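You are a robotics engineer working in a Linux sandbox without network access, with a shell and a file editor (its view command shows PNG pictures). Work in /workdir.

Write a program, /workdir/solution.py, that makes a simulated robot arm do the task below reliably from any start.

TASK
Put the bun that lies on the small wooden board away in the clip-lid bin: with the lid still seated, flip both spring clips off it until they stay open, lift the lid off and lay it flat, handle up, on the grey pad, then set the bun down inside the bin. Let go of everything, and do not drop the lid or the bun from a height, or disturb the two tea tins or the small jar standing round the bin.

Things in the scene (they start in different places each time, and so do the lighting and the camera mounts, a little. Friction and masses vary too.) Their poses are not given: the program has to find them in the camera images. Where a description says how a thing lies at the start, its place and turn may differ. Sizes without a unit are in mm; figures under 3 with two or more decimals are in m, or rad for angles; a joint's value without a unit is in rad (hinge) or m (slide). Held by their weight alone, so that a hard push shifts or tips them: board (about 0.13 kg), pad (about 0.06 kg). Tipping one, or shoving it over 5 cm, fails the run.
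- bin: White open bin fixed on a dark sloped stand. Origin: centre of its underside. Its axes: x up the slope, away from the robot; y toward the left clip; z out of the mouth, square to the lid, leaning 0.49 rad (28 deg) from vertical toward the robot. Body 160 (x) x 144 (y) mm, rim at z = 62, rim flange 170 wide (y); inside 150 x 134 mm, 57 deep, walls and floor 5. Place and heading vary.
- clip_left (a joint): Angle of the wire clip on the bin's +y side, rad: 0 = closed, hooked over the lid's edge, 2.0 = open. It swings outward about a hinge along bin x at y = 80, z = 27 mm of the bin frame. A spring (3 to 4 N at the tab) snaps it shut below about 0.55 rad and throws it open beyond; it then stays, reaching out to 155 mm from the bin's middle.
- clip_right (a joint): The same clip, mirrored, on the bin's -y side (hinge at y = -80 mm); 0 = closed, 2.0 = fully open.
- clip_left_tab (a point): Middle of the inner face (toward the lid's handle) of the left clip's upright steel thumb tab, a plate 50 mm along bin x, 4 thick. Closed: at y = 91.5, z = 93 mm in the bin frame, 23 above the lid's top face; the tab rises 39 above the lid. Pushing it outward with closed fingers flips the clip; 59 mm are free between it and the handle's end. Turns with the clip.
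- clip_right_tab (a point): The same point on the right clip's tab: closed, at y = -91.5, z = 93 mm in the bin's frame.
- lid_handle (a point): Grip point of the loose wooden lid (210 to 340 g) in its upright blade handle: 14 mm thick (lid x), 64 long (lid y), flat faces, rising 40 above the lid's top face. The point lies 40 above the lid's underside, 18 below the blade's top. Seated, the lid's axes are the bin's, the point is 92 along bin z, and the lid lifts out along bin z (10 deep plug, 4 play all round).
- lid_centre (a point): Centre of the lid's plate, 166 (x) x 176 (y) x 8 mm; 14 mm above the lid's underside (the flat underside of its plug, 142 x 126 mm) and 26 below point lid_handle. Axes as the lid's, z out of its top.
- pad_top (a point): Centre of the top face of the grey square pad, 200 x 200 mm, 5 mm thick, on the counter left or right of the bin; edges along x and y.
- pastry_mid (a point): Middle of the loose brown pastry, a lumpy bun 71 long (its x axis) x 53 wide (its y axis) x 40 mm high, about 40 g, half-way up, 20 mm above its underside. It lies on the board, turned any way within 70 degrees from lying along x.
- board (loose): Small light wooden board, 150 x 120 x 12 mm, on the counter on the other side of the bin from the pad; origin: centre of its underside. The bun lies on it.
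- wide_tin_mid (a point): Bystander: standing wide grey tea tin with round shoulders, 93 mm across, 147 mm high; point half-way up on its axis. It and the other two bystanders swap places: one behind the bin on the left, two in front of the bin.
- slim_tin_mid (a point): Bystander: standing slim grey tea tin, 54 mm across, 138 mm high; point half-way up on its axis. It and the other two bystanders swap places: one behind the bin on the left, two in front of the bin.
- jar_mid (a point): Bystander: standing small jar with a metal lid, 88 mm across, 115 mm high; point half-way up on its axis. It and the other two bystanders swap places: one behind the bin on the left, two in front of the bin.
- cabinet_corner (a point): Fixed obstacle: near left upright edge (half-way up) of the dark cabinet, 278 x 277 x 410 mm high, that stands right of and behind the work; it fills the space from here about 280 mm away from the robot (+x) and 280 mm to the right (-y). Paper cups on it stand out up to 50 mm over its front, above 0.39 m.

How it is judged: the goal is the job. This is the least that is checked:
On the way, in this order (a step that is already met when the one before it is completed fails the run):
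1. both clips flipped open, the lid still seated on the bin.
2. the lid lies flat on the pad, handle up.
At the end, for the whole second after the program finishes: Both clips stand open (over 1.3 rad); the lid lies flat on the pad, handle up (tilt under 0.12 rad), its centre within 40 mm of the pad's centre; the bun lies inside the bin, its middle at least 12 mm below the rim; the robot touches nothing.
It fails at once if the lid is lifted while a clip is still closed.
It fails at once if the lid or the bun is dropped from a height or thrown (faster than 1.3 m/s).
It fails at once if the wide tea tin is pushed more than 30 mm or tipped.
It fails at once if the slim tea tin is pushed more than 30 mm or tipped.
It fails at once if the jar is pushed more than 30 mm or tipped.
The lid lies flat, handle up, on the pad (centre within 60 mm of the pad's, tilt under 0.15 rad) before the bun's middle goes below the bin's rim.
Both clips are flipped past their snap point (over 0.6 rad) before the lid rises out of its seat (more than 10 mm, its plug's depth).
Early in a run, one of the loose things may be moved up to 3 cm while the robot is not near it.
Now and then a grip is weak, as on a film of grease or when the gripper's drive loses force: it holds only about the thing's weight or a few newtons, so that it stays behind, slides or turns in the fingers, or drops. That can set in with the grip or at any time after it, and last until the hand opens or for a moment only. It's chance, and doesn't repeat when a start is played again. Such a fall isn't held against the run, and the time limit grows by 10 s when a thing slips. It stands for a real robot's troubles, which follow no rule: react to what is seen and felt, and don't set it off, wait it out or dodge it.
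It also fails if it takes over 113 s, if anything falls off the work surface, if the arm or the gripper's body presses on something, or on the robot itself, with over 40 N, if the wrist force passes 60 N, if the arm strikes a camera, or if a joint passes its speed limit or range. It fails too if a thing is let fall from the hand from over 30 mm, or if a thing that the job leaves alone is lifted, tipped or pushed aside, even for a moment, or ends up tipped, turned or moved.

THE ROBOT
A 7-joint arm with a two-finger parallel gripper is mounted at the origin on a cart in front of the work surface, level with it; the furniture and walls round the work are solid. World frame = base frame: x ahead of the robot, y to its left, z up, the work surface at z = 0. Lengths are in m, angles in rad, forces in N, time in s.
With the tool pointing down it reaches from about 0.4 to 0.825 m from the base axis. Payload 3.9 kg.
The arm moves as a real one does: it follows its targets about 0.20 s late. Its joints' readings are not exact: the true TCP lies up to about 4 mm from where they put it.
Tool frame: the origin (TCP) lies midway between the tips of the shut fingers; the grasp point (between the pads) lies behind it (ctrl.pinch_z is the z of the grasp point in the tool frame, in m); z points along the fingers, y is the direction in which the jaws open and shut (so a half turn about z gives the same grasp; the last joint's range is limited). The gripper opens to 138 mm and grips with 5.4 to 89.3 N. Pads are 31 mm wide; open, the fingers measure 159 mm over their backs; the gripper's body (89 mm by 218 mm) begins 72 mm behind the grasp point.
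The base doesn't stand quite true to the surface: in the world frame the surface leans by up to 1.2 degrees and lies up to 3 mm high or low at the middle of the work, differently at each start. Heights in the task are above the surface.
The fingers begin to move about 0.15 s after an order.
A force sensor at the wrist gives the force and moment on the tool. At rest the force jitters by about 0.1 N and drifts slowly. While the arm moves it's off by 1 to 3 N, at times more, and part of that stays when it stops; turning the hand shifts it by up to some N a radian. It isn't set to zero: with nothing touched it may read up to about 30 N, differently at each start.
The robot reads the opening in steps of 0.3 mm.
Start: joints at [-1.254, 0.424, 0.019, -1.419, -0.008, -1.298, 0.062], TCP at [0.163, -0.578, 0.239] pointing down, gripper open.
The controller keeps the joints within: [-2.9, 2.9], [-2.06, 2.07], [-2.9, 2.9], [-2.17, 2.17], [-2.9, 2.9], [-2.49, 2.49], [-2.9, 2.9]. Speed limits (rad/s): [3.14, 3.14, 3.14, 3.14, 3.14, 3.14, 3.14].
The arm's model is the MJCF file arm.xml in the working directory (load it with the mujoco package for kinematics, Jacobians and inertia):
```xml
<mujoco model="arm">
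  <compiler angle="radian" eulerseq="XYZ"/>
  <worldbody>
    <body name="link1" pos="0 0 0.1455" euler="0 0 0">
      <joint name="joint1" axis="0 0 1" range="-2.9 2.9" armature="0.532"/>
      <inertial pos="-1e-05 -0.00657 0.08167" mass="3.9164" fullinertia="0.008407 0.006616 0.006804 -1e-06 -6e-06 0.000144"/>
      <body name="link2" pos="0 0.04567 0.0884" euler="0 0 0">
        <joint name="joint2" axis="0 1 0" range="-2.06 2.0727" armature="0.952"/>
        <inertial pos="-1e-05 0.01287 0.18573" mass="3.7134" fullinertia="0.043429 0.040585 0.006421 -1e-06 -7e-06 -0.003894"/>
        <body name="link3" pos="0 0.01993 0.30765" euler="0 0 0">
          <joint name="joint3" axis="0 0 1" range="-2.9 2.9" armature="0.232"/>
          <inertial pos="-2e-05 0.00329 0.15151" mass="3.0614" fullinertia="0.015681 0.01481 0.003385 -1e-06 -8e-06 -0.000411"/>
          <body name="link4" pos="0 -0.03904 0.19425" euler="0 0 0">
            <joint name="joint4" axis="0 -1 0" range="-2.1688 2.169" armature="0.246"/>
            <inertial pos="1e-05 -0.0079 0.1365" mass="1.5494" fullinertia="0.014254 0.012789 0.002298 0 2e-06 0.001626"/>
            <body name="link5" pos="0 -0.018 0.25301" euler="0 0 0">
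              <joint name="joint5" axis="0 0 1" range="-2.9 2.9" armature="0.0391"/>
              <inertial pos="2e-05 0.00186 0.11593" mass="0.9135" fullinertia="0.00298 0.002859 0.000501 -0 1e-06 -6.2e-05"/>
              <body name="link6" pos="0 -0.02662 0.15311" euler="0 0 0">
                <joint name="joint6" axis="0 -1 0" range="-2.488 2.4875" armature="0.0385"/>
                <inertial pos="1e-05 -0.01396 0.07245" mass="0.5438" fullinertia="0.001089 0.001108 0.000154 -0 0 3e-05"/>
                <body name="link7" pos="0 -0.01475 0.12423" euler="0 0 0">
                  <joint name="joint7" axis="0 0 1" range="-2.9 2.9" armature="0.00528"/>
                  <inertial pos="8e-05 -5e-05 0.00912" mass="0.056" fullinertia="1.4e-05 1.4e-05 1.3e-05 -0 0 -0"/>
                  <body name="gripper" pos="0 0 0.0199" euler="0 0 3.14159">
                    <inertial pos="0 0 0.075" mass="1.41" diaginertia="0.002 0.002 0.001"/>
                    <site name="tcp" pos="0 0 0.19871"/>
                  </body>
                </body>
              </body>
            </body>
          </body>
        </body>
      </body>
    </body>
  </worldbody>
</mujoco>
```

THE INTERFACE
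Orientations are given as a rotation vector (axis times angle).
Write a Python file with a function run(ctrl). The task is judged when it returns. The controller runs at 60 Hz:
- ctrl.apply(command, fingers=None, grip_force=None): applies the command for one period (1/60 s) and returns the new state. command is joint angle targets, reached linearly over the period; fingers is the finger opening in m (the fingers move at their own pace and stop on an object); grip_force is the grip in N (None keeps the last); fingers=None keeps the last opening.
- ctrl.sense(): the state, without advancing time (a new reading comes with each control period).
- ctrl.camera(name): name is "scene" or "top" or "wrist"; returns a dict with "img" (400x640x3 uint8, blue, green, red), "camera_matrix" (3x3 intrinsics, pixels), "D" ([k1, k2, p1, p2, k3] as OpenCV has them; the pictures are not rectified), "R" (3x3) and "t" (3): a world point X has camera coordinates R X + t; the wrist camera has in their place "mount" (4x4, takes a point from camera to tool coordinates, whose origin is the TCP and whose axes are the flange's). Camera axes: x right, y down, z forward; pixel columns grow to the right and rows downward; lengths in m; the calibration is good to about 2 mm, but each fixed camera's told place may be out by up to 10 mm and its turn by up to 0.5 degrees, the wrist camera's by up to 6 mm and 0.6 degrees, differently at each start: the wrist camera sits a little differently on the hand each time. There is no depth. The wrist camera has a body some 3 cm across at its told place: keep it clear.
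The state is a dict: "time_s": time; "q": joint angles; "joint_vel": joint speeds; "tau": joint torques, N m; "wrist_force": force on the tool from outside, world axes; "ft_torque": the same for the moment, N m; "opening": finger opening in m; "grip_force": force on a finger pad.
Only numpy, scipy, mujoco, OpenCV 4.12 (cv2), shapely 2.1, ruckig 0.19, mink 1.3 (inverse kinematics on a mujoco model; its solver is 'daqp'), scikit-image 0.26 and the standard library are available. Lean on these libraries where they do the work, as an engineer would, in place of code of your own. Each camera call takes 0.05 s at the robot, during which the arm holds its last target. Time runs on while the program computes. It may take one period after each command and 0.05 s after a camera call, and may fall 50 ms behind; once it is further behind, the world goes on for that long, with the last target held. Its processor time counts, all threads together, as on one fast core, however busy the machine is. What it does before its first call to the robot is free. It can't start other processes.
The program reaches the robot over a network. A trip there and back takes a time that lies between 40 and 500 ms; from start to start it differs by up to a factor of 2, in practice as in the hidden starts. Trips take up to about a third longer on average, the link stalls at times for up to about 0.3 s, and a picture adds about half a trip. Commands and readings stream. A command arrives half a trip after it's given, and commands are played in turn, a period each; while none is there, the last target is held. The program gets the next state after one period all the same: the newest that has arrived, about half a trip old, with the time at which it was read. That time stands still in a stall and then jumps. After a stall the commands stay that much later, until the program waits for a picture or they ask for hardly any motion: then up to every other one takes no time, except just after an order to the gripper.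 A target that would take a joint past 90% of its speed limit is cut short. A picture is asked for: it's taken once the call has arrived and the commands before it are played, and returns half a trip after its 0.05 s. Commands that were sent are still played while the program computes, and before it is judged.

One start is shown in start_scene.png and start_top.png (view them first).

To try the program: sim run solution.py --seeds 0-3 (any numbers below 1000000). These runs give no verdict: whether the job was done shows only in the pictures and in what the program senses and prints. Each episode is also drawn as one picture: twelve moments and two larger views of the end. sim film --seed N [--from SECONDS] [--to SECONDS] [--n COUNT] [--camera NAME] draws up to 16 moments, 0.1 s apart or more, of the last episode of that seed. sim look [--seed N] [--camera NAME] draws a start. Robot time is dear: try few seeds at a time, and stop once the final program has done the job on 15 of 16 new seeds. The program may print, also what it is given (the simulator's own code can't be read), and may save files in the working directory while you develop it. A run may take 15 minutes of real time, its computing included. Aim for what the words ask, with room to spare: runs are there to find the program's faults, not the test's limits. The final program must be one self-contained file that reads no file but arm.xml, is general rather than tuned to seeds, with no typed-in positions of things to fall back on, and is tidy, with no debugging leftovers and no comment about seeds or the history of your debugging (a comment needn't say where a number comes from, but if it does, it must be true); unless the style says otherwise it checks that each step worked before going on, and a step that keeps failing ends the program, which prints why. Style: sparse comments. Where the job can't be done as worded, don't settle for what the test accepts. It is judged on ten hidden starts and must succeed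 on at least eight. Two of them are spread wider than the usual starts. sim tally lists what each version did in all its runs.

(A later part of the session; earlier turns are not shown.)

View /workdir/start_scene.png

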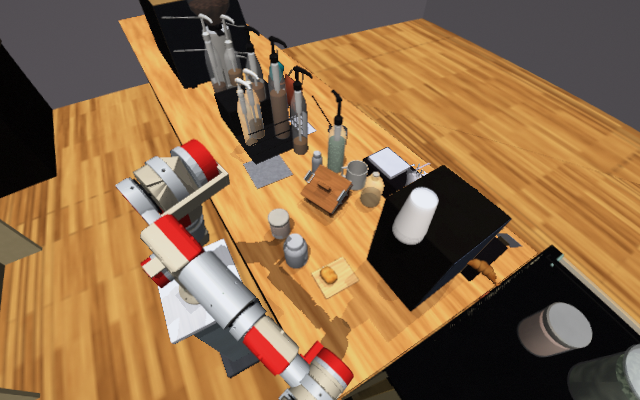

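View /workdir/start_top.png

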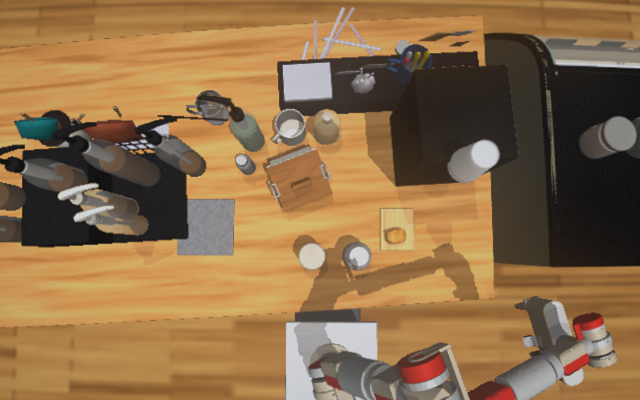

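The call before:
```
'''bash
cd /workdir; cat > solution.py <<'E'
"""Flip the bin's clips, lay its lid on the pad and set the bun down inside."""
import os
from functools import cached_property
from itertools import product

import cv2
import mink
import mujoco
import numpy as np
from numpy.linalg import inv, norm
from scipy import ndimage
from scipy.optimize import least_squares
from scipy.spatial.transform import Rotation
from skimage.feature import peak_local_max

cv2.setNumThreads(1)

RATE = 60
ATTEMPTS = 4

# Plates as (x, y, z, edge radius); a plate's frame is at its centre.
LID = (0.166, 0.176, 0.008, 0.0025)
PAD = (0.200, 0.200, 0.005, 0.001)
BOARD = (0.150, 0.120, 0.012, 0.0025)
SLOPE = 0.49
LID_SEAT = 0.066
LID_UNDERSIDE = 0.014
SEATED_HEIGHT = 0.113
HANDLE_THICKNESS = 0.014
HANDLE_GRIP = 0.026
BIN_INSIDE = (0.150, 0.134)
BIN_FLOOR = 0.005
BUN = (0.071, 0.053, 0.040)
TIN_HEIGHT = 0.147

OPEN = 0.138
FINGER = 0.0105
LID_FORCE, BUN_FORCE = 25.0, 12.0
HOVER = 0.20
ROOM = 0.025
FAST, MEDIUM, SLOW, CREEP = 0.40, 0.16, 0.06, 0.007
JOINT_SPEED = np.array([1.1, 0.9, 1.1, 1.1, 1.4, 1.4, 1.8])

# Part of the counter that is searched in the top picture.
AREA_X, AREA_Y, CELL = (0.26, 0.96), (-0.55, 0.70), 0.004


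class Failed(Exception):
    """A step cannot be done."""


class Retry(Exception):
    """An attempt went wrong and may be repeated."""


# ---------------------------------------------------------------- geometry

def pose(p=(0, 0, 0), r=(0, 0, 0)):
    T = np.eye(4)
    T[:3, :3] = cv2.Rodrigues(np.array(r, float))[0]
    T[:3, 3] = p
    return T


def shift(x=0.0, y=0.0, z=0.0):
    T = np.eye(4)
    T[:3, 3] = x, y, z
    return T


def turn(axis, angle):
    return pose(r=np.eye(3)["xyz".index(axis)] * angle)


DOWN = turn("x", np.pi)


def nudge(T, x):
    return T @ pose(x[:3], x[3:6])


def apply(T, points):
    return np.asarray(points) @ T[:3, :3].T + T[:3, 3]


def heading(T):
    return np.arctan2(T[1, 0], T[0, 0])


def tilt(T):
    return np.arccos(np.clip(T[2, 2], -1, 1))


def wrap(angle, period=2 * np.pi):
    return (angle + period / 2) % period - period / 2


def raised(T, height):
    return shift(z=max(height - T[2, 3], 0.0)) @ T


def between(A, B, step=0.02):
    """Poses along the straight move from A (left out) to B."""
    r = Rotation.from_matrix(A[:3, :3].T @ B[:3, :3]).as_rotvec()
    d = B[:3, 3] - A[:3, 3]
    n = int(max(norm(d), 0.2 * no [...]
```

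View /workdir/data/m.png

```text
top [0.585 0.084 0.113] [0.432 0.454 0.003] [ 0.372 -0.206  0.03 ] [array([0.38 , 0.095, 0.046]), array([0.563, 0.277, 0.046]), array([ 0.444, -0.066,  0.027])] 0.08920836448669434
v0 [-2.563 -3.521  3.187] 1.0 0.03846931457519531
v3 [-2.499 -3.415  3.191] 0.9880952380952381 0.02867412567138672
start [-2.493 -3.575  3.24 ] 1.0 0.03133845329284668
   v3 [578.576  88.006 111.724] -0.397 0.491 0.83 0.057 281.4290388683235
   v0 [578.091  88.04  111.482] -0.396 0.486 0.83 0.061 281.4290388683235
   v1 [577.12   87.696 111.816] -0.394 0.487 0.81 0.067 281.4290388683235
   v2 [577.636  87.059 112.259] -0.397 0.49 0.75 0.072 281.4290388683235
   v4 [579.021  86.847 112.609] -0.397 0.49 0.85 0.063 281.4290388683235
pad [427.56  436.69    7.468] 0.875
bun [ 0.367 -0.216  0.03 ] -1.3916013039873956
top [ 0.609 -0.027  0.113] [0.46  0.33  0.003] [ 0.48  -0.338  0.03 ] [array([ 0.365, -0.076,  0.046]), array([0.66 , 0.189, 0.046]), array([0.357, 0.031, 0.027])] 0.08128809928894043
v0 [-1.107 -3.956 -0.874] 1.0 0.04622077941894531
v3 [-1.057 -3.773 -0.866] 1.0 0.03852987289428711
start [-1.092 -4.001 -0.839] 1.0 0.037015438079833984
   v3 [622.065 -22.54  105.792] -0.24 0.498 0.8 0.058 276.8169902126329
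   v0 [620.999 -23.377 106.19 ] -0.245 0.496 0.81 0.066 276.8169902126329
   v1 [621.497 -22.153 105.953] -0.241 0.499 0.77 0.033 276.8169902126329
   v2 [622.76  -22.853 106.298] -0.238 0.495 0.73 0.034 276.8169902126329
   v4 [622.771 -22.33  106.557] -0.239 0.49 0.82 0.031 276.8169902126329
pad [466.035 356.837  -5.12 ] 1.0
bun [ 0.495 -0.345  0.03 ] -0.7818757677122953
top [ 0.584 -0.051  0.113] [0.436 0.274 0.003] [ 0.412 -0.386  0.03 ] [array([ 0.416, -0.046,  0.046]), array([0.687, 0.22 , 0.046]), array([0.432, 0.109, 0.027])] 0.0676431655883789
v0 [-0.115  2.179 -1.75 ] 1.0 0.032003164291381836
v3 [-0.109  2.309 -1.747] 0.8809523809523809 0.3235957622528076
start [-0.045  2.166 -1.718] 1.0 0.033513545989990234
   v3 [594.773 -52.132 111.696] -0.337 0.486 0.78 0.061 236.91842648571617
   v0 [594.702 -51.348 111.373] -0.336 0.484 0.8 0.062 236.91842648571617
   v1 [594.34  -52.728 112.874] -0.335 0.49 0.87 0.047 236.91842648571617
   v2 [595.277 -53.43  111.594] -0.339 0.49 0.84 0.043 236.91842648571617
   v4 [595.805 -53.156 112.284] -0.327 0.49 0.79 0.051 236.91842648571617
pad [458.431 263.757   3.312] 1.0
bun [ 0.411 -0.387  0.03 ] -0.17638090820645685
Traceback (most recent call last):
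  File "/workdir/dev/t1.py", line 10, in <module>
    plan=Plan(View(c,inv(S))); rough=plan.lid(SEATED_HEIGHT)@turn('y',-SLOPE); pad=plan.pad(); bun=plan.bun(.03); ob=Obstacles(plan,rough@shift(z=-LID_SEAT),pad)
                                     ~~~~~~~~^^^^^^^^^^^^^^^
  File "/workdir/solution.py", line 356, in lid
    raise Failed("the lid is not to be seen")
solution.Failed: the lid is not to be seen
```

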